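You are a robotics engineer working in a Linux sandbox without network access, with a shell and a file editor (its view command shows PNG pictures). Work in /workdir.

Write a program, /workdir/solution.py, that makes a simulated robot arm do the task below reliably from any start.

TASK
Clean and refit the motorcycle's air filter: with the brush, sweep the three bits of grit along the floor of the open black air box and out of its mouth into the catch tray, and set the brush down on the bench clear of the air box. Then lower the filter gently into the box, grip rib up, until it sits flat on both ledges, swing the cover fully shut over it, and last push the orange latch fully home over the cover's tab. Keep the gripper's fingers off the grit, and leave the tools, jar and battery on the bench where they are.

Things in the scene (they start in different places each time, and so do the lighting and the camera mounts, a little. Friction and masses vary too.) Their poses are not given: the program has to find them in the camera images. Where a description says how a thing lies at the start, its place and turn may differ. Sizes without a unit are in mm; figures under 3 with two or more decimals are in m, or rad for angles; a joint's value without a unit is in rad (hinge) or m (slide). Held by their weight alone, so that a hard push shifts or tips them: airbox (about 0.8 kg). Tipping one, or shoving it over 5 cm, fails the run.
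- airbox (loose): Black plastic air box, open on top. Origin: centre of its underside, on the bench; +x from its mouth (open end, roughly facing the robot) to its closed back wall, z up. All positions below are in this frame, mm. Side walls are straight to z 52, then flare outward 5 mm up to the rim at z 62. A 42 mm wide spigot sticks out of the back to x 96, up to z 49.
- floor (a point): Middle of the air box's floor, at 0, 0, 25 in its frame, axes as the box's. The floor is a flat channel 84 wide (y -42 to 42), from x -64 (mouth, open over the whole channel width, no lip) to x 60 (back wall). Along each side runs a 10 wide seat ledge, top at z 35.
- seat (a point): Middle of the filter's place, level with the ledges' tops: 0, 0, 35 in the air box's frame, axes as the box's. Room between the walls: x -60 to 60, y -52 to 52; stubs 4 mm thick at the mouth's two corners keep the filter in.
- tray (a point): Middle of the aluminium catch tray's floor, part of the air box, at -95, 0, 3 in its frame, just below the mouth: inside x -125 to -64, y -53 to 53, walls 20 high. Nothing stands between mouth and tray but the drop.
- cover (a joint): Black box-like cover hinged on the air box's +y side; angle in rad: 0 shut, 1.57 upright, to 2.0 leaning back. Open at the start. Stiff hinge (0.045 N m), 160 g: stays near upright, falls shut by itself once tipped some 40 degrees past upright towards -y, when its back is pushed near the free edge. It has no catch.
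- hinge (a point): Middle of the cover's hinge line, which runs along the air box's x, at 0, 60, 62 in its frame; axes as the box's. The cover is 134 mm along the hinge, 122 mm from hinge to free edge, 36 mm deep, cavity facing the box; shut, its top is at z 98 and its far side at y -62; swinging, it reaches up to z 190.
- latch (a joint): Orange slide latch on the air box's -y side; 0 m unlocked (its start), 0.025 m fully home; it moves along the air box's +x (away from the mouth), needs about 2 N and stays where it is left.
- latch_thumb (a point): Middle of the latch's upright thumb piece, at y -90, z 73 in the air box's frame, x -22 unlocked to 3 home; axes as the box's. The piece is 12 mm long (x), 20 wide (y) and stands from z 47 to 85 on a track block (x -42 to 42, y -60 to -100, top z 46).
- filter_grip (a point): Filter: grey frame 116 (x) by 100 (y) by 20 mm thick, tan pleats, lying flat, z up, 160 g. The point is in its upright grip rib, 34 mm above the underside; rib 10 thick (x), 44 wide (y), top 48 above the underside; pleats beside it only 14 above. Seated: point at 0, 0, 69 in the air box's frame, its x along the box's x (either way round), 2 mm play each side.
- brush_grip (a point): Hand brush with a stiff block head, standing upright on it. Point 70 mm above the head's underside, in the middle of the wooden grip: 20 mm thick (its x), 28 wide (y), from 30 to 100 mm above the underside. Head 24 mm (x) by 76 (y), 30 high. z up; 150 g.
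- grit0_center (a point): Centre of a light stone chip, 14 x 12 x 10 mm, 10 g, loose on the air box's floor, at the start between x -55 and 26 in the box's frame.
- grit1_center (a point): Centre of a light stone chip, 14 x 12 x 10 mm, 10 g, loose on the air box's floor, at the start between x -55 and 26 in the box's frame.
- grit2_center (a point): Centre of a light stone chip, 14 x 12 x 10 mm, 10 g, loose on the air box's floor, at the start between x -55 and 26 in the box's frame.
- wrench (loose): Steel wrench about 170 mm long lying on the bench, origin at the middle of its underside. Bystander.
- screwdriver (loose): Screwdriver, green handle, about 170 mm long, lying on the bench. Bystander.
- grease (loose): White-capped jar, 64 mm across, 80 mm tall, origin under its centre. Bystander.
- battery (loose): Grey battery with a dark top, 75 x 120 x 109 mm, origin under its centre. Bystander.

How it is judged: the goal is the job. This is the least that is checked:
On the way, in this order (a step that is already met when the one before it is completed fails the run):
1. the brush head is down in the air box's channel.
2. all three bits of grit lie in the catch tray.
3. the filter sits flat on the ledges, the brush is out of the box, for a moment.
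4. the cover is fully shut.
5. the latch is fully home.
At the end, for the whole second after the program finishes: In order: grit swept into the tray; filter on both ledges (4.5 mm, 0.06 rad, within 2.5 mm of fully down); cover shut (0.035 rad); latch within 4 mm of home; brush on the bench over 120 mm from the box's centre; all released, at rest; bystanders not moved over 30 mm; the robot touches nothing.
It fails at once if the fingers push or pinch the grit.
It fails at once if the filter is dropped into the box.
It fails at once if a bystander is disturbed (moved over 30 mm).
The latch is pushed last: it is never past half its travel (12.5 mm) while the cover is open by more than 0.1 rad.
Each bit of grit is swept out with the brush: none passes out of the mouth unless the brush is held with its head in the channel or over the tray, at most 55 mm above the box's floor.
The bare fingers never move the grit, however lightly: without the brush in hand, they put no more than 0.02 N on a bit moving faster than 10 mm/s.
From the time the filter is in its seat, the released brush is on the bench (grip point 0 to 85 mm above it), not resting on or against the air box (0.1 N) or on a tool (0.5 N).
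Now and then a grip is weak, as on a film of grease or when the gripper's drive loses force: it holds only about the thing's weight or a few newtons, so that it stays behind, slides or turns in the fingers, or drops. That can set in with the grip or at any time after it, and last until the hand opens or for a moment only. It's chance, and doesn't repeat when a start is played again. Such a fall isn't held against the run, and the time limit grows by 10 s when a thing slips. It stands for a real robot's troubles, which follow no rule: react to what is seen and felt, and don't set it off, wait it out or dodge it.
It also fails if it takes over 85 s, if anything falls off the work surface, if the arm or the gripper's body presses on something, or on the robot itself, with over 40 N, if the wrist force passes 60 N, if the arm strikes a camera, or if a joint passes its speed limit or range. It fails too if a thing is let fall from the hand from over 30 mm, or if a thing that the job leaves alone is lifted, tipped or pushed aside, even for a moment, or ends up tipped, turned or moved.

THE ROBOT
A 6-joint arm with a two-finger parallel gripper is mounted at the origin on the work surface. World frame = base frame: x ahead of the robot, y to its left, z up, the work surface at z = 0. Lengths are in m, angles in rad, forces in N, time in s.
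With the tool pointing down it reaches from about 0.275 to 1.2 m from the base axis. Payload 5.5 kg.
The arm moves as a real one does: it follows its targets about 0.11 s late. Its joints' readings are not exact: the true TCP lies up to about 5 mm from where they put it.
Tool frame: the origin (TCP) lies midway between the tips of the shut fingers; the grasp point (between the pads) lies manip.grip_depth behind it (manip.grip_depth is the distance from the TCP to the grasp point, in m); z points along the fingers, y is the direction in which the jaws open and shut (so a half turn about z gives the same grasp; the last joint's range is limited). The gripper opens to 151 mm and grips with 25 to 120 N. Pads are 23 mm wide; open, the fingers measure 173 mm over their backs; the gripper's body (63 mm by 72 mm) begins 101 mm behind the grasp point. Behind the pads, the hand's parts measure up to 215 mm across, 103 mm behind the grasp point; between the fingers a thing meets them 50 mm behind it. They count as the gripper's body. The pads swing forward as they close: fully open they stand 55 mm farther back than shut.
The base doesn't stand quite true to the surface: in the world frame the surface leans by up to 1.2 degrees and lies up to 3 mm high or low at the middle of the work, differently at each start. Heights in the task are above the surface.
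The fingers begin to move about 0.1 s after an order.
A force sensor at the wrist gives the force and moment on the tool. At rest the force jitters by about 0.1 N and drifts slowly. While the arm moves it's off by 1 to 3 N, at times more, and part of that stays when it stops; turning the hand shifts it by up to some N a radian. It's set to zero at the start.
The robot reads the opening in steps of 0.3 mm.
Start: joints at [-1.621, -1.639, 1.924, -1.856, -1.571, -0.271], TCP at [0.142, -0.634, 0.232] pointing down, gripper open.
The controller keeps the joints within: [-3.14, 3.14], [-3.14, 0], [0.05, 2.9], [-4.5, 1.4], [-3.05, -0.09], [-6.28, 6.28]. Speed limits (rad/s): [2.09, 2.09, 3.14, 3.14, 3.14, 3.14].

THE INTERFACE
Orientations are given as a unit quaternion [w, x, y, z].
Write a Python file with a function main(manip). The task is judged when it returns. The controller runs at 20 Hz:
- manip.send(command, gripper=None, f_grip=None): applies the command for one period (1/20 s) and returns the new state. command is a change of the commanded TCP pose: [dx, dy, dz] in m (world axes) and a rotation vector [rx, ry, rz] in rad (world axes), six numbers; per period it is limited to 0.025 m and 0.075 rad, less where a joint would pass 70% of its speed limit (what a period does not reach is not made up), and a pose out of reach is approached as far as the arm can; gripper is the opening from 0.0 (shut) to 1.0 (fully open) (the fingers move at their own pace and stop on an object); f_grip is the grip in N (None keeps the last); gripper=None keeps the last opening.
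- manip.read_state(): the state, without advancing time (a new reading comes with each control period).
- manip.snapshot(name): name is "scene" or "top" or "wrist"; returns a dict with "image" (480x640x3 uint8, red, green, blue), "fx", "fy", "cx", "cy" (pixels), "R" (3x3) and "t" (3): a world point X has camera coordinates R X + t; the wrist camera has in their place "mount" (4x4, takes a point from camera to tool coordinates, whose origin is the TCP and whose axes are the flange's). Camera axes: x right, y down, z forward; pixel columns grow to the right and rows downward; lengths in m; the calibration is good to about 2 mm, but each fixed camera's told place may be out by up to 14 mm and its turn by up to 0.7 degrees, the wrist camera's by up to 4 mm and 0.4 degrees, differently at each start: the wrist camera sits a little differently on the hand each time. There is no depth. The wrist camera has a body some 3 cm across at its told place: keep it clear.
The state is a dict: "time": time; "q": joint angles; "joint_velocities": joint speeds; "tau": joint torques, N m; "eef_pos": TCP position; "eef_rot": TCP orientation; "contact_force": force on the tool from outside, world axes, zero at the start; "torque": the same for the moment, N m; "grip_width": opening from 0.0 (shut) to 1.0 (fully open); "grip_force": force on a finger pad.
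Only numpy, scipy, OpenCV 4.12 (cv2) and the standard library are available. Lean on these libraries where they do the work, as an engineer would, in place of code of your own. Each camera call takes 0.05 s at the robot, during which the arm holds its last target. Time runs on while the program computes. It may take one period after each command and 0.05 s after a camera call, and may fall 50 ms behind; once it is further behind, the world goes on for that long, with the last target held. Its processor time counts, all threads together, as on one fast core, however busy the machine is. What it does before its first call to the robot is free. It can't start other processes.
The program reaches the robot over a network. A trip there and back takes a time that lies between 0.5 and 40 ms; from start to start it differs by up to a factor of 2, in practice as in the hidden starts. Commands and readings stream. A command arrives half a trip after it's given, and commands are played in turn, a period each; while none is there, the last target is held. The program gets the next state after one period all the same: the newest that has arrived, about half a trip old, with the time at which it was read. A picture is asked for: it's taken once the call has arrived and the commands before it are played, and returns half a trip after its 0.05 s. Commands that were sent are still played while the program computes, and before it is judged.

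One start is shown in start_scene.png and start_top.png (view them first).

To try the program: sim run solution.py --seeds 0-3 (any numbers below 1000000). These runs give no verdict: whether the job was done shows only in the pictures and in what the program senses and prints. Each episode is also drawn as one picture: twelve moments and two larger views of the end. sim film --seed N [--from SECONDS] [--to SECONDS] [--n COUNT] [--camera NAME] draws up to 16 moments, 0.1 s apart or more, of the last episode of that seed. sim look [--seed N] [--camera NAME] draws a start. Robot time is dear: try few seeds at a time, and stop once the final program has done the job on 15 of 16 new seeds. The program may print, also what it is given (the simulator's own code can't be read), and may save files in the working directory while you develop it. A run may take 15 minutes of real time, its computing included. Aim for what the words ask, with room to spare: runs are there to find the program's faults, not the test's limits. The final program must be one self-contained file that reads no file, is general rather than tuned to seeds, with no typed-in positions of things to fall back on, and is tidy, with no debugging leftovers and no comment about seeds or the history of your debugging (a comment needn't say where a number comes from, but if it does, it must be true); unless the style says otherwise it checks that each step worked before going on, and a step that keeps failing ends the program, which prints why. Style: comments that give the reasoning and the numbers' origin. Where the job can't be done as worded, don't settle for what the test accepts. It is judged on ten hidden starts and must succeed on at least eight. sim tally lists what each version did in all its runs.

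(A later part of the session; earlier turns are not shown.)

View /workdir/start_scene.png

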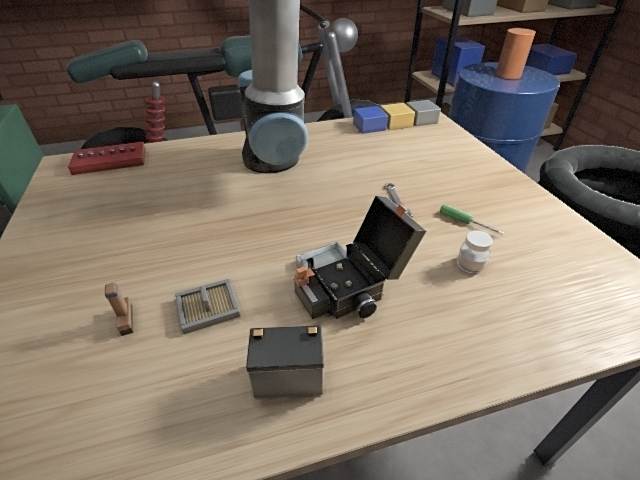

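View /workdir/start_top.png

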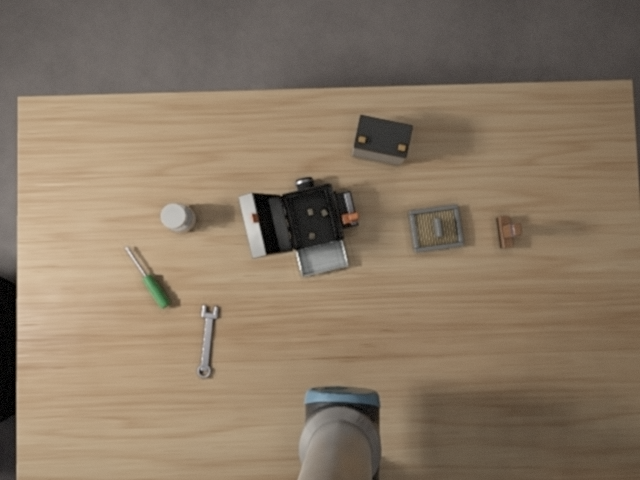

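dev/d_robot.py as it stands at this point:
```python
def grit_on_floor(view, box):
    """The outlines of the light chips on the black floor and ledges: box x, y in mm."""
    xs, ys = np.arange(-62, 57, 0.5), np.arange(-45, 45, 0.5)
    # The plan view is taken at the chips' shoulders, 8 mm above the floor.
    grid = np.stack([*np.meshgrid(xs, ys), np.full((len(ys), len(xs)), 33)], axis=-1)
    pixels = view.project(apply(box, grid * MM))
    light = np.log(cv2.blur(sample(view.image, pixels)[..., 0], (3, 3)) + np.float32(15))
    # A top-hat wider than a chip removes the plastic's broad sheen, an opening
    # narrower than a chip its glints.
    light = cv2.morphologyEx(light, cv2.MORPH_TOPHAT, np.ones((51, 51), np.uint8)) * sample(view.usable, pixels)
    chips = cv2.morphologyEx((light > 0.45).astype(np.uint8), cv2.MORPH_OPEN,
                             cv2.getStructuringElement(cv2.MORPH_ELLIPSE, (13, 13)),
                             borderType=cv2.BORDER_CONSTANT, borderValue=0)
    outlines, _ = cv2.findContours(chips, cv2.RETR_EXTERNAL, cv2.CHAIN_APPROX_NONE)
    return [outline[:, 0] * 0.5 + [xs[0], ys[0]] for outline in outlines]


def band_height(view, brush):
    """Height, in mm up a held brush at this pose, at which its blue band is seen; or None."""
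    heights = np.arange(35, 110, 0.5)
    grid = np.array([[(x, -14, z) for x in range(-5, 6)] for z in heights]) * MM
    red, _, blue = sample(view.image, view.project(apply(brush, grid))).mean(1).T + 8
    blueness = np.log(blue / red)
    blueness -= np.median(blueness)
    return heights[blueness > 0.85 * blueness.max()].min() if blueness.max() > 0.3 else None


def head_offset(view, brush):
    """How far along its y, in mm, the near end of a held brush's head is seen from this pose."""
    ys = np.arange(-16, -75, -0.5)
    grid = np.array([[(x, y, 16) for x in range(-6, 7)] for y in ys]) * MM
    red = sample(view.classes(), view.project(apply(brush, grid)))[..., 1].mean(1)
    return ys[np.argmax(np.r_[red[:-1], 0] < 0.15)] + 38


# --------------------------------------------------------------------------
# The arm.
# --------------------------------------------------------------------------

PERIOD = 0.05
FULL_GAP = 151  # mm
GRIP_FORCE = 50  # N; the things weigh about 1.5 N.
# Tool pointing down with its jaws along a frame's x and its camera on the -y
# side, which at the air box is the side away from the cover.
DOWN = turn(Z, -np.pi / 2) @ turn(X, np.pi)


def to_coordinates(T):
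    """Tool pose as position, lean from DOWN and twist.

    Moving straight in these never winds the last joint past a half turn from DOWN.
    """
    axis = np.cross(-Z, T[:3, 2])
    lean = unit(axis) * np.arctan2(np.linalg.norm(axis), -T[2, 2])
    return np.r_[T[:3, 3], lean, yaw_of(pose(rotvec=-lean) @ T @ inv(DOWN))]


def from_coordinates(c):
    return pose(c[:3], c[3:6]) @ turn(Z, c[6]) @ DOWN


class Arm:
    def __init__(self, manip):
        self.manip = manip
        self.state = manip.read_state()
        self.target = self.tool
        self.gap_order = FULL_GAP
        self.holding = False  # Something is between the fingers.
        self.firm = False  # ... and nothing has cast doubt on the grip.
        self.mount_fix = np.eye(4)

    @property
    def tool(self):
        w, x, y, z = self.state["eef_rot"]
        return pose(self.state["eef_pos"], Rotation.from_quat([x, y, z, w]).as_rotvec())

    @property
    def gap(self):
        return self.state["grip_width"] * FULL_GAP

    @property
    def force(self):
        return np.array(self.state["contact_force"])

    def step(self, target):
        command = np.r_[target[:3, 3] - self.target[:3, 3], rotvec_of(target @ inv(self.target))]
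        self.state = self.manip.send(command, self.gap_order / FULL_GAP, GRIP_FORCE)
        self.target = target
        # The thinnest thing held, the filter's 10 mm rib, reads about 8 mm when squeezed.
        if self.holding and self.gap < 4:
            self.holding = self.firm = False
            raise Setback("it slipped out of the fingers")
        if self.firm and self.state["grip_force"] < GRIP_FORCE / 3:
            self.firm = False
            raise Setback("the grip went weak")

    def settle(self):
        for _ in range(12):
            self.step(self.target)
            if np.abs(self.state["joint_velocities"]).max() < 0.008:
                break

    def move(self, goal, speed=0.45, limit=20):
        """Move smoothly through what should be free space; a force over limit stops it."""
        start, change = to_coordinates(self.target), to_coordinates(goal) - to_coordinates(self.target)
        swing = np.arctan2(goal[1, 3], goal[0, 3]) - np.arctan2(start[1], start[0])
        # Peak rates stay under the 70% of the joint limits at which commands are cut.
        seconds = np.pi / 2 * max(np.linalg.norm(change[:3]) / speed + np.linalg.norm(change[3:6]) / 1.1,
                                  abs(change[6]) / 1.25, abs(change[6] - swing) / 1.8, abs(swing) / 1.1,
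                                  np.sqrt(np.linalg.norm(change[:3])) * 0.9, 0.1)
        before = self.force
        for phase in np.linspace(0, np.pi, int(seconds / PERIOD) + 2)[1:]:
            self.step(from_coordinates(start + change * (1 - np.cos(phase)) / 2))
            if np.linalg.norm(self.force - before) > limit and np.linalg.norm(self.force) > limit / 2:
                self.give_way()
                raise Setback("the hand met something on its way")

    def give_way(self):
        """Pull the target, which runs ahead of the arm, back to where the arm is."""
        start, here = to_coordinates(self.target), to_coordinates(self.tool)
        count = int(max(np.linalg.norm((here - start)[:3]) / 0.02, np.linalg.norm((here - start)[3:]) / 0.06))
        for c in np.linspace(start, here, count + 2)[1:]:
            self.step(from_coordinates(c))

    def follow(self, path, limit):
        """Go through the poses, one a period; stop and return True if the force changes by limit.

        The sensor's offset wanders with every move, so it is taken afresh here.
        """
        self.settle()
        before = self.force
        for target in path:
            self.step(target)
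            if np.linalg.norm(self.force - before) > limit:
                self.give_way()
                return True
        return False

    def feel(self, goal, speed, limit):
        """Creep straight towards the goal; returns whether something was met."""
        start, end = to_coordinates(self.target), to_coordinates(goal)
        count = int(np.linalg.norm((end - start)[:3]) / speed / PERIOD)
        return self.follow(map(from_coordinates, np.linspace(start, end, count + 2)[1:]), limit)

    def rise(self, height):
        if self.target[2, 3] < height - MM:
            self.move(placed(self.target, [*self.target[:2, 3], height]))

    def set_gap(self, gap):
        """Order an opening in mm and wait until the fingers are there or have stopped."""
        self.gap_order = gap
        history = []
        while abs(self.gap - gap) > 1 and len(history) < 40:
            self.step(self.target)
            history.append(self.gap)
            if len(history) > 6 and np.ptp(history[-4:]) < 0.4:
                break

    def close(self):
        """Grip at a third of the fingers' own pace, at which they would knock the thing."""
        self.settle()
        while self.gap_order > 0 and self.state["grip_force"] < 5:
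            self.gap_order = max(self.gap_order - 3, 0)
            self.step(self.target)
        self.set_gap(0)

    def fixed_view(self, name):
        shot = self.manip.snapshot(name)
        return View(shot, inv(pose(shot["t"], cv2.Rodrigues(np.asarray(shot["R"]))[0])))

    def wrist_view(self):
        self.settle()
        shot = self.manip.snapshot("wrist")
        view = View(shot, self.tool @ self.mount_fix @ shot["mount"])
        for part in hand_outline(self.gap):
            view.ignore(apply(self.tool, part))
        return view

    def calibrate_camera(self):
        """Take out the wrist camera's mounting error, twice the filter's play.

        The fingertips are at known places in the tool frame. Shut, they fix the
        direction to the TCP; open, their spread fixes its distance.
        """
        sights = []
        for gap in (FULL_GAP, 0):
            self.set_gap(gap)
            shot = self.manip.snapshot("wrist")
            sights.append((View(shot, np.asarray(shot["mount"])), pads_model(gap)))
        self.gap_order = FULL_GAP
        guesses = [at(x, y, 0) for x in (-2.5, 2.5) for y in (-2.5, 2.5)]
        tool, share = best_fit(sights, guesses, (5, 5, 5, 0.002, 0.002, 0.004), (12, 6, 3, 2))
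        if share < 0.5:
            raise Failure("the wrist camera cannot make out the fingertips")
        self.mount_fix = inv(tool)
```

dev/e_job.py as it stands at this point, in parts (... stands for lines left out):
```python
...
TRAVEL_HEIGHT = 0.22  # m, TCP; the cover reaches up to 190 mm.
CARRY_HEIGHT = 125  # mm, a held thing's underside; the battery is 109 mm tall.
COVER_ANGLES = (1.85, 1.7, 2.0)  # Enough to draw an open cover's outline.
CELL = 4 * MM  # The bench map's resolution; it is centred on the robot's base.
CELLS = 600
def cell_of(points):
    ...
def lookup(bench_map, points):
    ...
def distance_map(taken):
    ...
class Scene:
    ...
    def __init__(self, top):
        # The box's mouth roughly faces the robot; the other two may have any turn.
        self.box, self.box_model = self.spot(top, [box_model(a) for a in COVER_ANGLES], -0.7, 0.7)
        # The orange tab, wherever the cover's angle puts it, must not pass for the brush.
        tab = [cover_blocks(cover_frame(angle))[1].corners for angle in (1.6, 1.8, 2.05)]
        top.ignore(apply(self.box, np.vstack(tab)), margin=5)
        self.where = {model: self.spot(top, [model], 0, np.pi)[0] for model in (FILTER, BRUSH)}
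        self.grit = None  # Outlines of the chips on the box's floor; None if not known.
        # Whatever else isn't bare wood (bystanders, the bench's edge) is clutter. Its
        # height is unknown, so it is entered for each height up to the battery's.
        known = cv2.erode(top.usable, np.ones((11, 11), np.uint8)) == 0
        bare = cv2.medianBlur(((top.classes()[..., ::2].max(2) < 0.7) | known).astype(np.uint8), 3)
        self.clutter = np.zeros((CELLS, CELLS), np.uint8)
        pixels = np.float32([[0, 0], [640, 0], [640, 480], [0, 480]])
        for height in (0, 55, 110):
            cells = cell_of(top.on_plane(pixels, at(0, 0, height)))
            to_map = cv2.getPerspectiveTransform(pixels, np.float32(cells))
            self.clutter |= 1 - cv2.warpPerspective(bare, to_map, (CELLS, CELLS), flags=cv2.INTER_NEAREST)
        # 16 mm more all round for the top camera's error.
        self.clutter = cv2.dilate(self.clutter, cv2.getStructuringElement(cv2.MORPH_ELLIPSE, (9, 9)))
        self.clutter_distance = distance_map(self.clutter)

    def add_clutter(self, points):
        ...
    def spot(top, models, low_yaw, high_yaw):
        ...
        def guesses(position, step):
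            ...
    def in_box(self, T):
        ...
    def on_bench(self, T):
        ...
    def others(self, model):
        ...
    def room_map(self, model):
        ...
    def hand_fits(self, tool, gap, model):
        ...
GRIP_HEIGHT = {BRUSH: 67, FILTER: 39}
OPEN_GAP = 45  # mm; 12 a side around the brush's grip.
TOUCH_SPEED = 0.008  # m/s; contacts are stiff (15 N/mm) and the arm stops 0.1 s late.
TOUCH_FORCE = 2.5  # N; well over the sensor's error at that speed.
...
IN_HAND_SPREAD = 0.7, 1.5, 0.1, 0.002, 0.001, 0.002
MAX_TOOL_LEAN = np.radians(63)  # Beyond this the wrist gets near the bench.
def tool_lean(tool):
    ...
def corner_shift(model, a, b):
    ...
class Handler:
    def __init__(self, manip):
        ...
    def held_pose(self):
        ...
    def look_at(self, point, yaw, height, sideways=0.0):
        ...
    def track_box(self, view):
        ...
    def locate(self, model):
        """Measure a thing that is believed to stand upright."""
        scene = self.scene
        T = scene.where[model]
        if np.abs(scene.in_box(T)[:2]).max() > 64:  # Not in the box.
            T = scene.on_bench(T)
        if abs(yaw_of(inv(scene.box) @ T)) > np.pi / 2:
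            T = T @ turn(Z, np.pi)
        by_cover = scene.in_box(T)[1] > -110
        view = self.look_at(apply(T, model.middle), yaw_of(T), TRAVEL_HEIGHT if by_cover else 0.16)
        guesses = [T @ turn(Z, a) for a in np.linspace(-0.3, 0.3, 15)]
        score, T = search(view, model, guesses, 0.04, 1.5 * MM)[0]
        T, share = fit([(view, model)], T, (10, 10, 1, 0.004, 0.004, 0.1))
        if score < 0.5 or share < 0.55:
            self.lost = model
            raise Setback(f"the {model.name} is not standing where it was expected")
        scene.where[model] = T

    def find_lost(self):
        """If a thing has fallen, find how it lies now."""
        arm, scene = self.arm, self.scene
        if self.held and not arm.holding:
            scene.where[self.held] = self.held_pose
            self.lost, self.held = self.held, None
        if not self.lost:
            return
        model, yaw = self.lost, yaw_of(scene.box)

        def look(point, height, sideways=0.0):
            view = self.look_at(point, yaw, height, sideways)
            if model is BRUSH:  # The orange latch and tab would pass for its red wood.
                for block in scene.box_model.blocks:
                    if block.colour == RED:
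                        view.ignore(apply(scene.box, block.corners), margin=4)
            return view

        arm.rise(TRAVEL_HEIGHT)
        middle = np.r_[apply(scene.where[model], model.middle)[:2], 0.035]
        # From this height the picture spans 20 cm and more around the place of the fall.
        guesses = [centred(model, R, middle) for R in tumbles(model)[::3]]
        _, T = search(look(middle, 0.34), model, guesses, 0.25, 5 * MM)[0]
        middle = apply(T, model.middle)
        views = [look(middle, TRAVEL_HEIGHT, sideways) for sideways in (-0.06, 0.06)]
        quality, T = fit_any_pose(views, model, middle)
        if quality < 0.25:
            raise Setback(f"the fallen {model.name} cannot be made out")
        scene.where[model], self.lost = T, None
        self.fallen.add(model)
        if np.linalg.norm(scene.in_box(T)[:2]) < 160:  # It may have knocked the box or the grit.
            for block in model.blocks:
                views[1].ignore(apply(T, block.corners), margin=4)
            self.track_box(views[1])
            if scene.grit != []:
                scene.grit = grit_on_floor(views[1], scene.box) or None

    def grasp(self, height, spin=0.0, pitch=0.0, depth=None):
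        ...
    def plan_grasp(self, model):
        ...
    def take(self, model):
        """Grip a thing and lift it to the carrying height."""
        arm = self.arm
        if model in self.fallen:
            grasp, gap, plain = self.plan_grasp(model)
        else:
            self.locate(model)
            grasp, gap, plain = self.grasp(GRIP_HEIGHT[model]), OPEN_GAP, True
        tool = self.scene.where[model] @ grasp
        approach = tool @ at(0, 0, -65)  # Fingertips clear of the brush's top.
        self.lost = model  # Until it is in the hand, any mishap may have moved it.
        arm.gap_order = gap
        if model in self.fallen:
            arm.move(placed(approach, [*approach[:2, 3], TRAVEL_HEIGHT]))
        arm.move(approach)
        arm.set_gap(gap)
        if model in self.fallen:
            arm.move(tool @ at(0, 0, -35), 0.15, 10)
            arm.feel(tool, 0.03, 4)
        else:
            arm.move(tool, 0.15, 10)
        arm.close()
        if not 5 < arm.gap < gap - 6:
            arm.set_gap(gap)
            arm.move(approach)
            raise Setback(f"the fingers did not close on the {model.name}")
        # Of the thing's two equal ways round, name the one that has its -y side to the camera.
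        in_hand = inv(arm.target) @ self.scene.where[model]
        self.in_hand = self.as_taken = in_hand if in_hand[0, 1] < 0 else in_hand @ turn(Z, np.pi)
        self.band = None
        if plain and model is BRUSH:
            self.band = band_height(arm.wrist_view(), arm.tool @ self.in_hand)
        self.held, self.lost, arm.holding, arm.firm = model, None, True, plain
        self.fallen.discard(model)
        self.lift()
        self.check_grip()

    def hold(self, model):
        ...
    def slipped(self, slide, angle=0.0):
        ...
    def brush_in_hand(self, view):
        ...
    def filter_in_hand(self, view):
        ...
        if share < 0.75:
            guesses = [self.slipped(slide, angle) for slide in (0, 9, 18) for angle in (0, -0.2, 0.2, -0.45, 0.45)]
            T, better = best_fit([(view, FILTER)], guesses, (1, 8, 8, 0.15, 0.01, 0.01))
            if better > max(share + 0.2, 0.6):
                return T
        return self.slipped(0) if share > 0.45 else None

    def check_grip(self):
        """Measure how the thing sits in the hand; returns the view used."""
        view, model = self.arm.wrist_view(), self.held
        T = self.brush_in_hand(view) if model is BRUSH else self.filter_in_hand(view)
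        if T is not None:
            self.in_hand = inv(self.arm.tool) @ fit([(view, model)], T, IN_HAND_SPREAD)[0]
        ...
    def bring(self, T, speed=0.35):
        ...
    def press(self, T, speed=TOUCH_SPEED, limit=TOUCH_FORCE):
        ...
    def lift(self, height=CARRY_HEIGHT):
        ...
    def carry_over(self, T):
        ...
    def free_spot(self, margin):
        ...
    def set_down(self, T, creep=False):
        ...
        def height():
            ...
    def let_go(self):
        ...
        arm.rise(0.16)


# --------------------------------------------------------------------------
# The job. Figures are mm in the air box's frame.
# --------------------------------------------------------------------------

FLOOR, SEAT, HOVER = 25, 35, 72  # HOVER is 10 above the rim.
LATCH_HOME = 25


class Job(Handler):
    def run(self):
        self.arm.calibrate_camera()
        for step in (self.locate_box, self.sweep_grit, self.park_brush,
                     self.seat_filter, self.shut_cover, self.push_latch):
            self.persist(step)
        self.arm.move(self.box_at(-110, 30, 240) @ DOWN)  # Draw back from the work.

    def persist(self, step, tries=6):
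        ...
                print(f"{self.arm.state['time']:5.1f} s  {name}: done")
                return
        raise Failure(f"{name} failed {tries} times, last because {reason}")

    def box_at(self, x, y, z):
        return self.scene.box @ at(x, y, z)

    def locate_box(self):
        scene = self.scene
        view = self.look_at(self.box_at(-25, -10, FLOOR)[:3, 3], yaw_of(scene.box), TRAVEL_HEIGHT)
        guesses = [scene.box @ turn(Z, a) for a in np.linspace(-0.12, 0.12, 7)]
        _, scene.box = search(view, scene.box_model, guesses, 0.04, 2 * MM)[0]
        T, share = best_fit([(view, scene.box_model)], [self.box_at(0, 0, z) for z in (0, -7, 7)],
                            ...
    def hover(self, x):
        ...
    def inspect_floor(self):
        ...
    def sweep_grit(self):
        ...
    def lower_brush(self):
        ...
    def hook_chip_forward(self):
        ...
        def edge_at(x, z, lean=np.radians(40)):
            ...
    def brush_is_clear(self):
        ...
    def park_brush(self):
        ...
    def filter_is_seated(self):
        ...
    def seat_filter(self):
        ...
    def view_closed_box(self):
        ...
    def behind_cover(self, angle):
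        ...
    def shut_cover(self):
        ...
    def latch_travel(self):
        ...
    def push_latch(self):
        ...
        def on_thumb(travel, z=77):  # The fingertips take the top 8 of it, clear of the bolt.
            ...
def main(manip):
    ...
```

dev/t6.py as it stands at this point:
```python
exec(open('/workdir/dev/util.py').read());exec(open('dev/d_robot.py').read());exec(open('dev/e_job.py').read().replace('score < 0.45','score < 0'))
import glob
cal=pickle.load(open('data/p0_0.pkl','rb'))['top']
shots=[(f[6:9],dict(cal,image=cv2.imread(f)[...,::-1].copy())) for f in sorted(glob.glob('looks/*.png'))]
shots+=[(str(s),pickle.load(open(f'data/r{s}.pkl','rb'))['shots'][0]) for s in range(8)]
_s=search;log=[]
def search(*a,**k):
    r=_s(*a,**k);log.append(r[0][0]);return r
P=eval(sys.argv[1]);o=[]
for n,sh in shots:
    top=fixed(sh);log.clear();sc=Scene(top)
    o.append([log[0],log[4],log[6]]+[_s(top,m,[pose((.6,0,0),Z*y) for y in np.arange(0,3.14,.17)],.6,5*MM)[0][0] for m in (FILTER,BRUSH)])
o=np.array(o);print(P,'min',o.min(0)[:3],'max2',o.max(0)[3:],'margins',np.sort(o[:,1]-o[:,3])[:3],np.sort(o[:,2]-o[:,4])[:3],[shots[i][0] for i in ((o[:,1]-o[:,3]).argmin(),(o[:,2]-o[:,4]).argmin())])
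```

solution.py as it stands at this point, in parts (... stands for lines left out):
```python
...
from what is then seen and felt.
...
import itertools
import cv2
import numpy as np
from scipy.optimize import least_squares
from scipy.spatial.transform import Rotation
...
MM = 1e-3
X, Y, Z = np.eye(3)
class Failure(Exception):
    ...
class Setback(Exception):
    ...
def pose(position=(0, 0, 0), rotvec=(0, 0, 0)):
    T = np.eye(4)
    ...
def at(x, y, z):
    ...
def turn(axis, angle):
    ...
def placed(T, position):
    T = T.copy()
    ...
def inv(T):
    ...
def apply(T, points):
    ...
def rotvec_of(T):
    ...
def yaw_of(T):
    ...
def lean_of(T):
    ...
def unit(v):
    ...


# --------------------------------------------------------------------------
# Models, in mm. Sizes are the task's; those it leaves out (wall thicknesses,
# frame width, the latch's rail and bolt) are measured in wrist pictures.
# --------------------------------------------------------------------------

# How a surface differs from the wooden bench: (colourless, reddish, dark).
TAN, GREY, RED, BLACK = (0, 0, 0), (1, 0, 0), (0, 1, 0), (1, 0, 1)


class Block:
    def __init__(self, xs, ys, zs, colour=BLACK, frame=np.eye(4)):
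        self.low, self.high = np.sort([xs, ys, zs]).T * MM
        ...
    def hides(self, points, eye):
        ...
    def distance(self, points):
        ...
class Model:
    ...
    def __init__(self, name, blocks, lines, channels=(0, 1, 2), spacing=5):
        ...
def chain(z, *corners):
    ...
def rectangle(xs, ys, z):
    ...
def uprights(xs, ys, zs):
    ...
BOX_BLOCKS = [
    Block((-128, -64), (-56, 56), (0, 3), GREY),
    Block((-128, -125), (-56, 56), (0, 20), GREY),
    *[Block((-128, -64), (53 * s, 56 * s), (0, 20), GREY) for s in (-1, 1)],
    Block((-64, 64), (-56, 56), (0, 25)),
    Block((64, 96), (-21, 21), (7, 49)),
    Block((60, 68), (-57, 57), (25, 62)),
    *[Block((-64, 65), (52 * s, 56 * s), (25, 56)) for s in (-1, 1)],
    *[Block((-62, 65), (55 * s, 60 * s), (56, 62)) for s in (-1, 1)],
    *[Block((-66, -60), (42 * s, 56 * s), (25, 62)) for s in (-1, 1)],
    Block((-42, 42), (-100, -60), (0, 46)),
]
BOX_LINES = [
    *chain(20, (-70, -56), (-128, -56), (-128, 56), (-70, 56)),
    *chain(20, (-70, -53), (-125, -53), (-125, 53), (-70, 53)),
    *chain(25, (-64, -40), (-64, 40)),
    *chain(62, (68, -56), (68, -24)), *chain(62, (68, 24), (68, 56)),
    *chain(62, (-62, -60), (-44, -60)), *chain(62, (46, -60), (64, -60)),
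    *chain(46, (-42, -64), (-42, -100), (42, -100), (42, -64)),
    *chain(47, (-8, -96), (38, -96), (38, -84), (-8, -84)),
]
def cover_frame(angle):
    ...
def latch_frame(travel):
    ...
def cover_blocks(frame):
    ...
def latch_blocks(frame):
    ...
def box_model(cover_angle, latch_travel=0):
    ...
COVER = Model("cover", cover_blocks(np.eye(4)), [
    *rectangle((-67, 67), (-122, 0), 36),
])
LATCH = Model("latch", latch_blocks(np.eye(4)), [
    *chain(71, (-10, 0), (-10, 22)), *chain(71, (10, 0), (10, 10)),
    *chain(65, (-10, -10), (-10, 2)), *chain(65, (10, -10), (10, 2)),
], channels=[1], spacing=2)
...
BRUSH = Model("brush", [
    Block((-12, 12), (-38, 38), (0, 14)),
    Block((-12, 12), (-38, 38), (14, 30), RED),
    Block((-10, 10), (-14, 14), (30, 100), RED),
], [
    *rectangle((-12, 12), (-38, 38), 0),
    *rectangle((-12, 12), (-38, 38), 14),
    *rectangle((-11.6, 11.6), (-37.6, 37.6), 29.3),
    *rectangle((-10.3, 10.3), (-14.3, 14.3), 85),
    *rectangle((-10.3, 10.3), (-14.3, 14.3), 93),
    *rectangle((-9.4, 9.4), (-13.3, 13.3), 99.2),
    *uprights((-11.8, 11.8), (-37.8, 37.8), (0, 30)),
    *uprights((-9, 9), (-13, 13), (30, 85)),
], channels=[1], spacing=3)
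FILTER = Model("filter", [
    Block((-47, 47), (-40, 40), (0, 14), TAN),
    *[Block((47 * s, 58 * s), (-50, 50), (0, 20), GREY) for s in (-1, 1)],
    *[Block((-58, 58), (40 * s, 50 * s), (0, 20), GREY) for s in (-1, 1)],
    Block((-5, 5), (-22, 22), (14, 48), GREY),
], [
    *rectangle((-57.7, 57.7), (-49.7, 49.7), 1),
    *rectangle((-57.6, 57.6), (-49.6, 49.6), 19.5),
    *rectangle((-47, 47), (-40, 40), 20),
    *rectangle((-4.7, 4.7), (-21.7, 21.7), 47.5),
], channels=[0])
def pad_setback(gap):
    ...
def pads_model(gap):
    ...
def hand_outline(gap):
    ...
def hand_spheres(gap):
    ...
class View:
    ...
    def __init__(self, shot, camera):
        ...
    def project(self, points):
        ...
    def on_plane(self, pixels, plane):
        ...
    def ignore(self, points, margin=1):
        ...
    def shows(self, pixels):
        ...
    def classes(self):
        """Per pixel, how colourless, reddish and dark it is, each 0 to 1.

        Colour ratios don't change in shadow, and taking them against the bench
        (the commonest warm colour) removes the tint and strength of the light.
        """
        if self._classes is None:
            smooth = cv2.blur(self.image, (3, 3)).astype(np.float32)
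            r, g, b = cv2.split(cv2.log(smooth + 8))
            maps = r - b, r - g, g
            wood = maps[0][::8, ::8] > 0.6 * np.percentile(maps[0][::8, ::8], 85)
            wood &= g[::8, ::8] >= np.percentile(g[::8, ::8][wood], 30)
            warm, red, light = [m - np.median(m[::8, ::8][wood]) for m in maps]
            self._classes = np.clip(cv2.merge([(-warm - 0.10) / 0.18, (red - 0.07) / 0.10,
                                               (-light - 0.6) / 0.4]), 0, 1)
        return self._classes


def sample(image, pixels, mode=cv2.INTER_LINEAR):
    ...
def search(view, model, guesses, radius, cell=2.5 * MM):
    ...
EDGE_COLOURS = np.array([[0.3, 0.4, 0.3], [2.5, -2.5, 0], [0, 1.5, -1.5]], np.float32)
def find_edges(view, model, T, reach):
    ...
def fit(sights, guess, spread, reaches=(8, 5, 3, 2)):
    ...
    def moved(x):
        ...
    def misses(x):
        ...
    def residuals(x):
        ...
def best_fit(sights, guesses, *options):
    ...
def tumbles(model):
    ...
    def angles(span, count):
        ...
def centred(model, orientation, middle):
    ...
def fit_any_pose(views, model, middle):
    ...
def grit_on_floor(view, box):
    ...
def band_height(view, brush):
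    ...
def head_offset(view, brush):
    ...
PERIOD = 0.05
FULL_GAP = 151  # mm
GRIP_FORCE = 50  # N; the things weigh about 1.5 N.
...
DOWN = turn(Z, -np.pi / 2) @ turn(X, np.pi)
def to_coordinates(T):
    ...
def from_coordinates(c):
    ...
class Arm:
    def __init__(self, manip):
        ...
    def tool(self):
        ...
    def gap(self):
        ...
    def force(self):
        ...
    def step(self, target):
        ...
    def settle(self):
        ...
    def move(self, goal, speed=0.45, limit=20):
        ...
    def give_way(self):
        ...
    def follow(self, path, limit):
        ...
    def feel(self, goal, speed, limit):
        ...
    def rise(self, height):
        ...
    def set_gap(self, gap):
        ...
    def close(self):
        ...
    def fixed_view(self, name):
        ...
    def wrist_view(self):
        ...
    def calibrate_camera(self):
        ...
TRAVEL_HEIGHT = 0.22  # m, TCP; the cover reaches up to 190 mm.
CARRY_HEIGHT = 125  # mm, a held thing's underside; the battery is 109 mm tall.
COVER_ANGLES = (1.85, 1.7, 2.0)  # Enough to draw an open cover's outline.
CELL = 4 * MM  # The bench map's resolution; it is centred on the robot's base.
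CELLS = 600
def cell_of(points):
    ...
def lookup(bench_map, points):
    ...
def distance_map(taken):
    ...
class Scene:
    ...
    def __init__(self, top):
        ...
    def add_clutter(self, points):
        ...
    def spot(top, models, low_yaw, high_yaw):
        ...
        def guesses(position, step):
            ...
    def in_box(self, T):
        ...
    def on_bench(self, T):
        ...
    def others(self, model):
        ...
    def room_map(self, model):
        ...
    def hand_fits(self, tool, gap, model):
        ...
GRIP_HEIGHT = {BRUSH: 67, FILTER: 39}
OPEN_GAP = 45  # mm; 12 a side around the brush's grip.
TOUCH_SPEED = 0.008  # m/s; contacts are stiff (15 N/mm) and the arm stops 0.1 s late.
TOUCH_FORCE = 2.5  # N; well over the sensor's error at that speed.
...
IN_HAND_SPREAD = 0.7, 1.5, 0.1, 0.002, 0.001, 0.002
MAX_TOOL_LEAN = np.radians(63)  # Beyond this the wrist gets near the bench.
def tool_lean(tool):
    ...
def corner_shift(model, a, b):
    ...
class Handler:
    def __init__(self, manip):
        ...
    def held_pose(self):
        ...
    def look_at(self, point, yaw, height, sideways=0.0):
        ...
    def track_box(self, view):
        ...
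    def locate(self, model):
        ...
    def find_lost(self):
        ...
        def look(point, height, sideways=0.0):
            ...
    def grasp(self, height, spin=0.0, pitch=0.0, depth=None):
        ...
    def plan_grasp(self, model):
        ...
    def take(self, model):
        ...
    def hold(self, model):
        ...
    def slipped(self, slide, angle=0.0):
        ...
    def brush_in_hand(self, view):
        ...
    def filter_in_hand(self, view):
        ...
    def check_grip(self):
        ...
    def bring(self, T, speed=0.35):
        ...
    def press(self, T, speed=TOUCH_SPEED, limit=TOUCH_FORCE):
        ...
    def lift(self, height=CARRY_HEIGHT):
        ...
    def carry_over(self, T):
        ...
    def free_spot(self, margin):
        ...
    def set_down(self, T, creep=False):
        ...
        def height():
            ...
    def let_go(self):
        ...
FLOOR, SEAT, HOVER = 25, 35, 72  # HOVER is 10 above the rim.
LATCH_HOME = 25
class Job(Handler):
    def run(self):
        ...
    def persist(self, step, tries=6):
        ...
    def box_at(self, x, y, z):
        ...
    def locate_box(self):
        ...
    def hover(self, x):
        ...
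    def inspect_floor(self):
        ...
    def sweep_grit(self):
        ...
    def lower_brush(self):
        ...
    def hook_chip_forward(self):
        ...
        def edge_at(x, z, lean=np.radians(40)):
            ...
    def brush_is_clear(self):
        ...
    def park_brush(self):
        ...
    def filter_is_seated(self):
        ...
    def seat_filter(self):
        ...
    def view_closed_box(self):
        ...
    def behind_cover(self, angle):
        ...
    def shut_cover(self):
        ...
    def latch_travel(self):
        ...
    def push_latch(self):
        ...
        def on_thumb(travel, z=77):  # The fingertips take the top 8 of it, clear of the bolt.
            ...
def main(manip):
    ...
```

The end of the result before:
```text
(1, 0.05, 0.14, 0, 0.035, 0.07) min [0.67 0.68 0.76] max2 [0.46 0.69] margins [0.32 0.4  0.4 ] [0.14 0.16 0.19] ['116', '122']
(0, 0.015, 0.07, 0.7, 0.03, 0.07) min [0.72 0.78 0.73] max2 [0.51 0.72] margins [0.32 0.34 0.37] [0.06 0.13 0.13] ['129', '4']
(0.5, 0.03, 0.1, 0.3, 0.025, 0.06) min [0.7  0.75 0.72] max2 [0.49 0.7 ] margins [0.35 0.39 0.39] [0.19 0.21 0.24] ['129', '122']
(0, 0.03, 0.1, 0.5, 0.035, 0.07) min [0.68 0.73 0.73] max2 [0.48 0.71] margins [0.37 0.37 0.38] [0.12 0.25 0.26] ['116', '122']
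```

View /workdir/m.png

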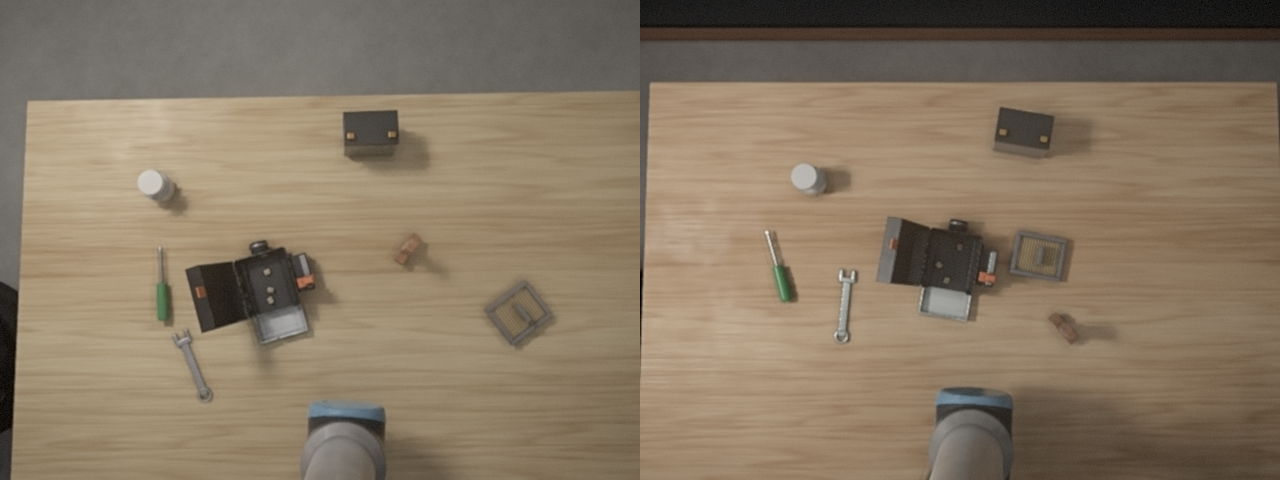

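```bash
cd /workdir; python3 - <<'E'
exec(open('dev/ed.py').read())
sub(V,"            self._classes = np.clip","        return self._classes",'''            # The lower bounds lie just over the wood grain, as haze can halve the contrasts.
            grey = (-yellow - 0.3 * red - 0.035) / 0.1
            reddish = (red - 0.3 * yellow - 0.03) / 0.065
            dark = (-light - 0.5) / 0.35
            self._classes = np.clip(cv2.merge([grey, reddish, dark]), 0, 1)
''')
rep(R,"< 0.15)] + 38","< 0.4)] + 38")
rep(J,'''        # The box's mouth roughly''','''        wood = cv2.medianBlur((top.classes()[..., ::2].max(2) < 0.8).astype(np.uint8), 3)
        outlines, _ = cv2.findContours(wood, cv2.RETR_EXTERNAL, cv2.CHAIN_APPROX_SIMPLE)
        bench = cv2.convexHull(max(outlines, key=cv2.contourArea))
        top.usable = cv2.fillConvexPoly(np.zeros_like(wood), bench, 1)
        on_bench = top.usable.copy()
        # The box's mouth roughly''')
sub(J,"        known = cv2.erode","        self.clutter = np.zeros",'''        bare = wood | cv2.dilate(on_bench - top.usable, np.ones((11, 11), np.uint8))
''')
rep(J,"for R in tumbles(model)[::3]]","for i, R in enumerate(tumbles(model)) if i % 3 == 0 or R[2, 2] > 0.99]")
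rep(J,'''            T = scene.on_bench(T)
''','''            T = scene.on_bench(T)
        elif model is BRUSH:
            T = scene.on_bench(T) @ at(0, 0, FLOOR)
''')
rep(J,"FLOOR, SEAT, HOVER = 25, 35, 72  # HOVER is 10 above the rim.\nLATCH_HOME = 25\n\n\n","")
rep(M,"# How a surface differs","FLOOR, SEAT, HOVER = 25, 35, 72  # Heights in the air box; HOVER is 10 above its rim.\nLATCH_HOME = 25\n\n# How a surface differs")
E
cat > dev/t7.py <<'E'
exec(open('/workdir/dev/util.py').read());exec(open('dev/d_robot.py').read());exec(open('dev/e_job.py').read())
ims=[];tr=[]
for s in range(1,8):
    r=pickle.load(open(f'data/r{s}.pkl','rb'));o=[];h=[]
    sc=Scene(fixed(r['shots'][0]));ims.append(np.dstack([cv2.resize(sc.clutter[100:500,300:600]*255,(240,320))]*3))
    for f in r['fits']:
        v=f['views'][0];w=View(v,v['camera']);w.usable=v['usable'] if v['usable'].ndim==2 else np.unpackbits(v['usable']).reshape(480,640)
        m={'brush':BRUSH,'filter':FILTER}.get(f['name'])
        if f['who']=='locate':
            q,T=search(w,m,[f['T']@turn(Z,a) for a in np.linspace(-.3,.3,15)],.04,1.5*MM)[0];o.append((round(q,2),round(corner_shift(m,T,f['T'])*1e3)))
        if f['who']=='locate_box' and not o:
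            m=box_model(1.85);q,T=search(w,m,[f['T']@turn(Z,a) for a in np.linspace(-.12,.12,7)],.04,2*MM)[0];o.append((round(q,2),round(corner_shift(m,T,f['T'])*1e3)))
        if f['who']=='check_grip' and m is BRUSH: h.append(float(head_offset(w,f['T'])))
        if f['who']=='track_box' and -130<apply(inv(f['T']),w.eye)[0]*1e3<-110:
            xs,ys=np.arange(-128,62,.5),np.arange(-56,56,.5);g=np.stack([*np.meshgrid(xs,ys),np.full((len(ys),len(xs)),12)],-1);px=w.project(apply(f['T'],g*MM))
            p=sample(w.image,px);L=np.log(cv2.blur(p,(3,3))+8.);tr.append(np.vstack([p,np.dstack([np.clip(100+500*(L[...,0]-L[...,2]),0,255).astype('u1')]*3)]))
    print(s,o,h)
r=pickle.load(open('data/old7.pkl','rb'));v=[v for v in r['shots'] if v['state']['time']>34][0];w=View(v,tool(v['state'])@v['mount'])
for p in hand_outline(151): w.ignore(apply(tool(v['state']),p))
c=w.on_plane([320,180],at(0,0,35));res=search(w,FILTER,[centred(FILTER,R,c) for i,R in enumerate(tumbles(FILTER)) if i%3==0 or R[2,2]>.99],.25,5*MM)
print([(round(q,2),w.project(apply(T,FILTER.middle)).round()) for q,T in res[:4]])
ims.append(cv2.resize((w.classes()*255).astype('u1')[:400,200:500],(240,320)))
sheet(ims,8);sheet(tr,4,'m2.png')
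E
export OMP_NUM_THREADS=1; python3 dev/t6.py 0 & python3 dev/t7.py; wait
```

View /workdir/m.png

View /workdir/m2.png

```text
1 [(0.77, 0), (0.95, 0), (0.95, 0), (0.86, 0)] [0.5, -6.0, -0.5]
2 [(0.72, 0), (0.95, 0), (0.96, 0), (0.85, 0)] [-1.0, -2.0, -1.0, -1.0]
3 [(0.69, 0), (0.94, 0), (0.93, 0), (0.86, 0)] [0.0, -2.0, 1.0, 0.5]
4 [(0.64, 4), (0.93, 2), (0.95, 4), (0.92, 2), (0.84, 0)] [-0.5, 22.0, 22.0, -1.0, -2.5, 0.0, 0.0]
5 [(0.65, 2), (0.92, 2), (0.95, 2), (0.84, 1), (0.84, 1)] [-0.5, -0.5, 0.0, 0.0, -4.5, -3.5, -3.5, 2.0, 7.0, 17.5, -15.5, -15.5, -14.0, 9.0, 22.0, 22.0, 22.0, -31.0, 21.0, 22.0, 22.0, 22.0, -2.0, -0.5]
6 [(0.69, 0), (0.93, 0), (0.83, 3), (0.83, 3), (0.93, 0), (0.94, 2), (0.86, 0)] [-0.5, -1.5, -2.5, -2.0, -1.5, -1.0, -2.0, 0.0, -0.5]
7 [(0.67, 2), (0.89, 0), (0.9, 3), (0.85, 2)] [0.5, -1.5, -0.5, -1.0]
[(0.67, array([340., 200.])), (0.65, array([340., 200.])), (0.63, array([340., 200.])), (0.62, array([ 58., 200.]))]
0 min [0.68 0.73 0.73] max2 [0.48 0.67] margins [0.35 0.38 0.4 ] [0.25 0.39 0.41] ['116', '133']
```

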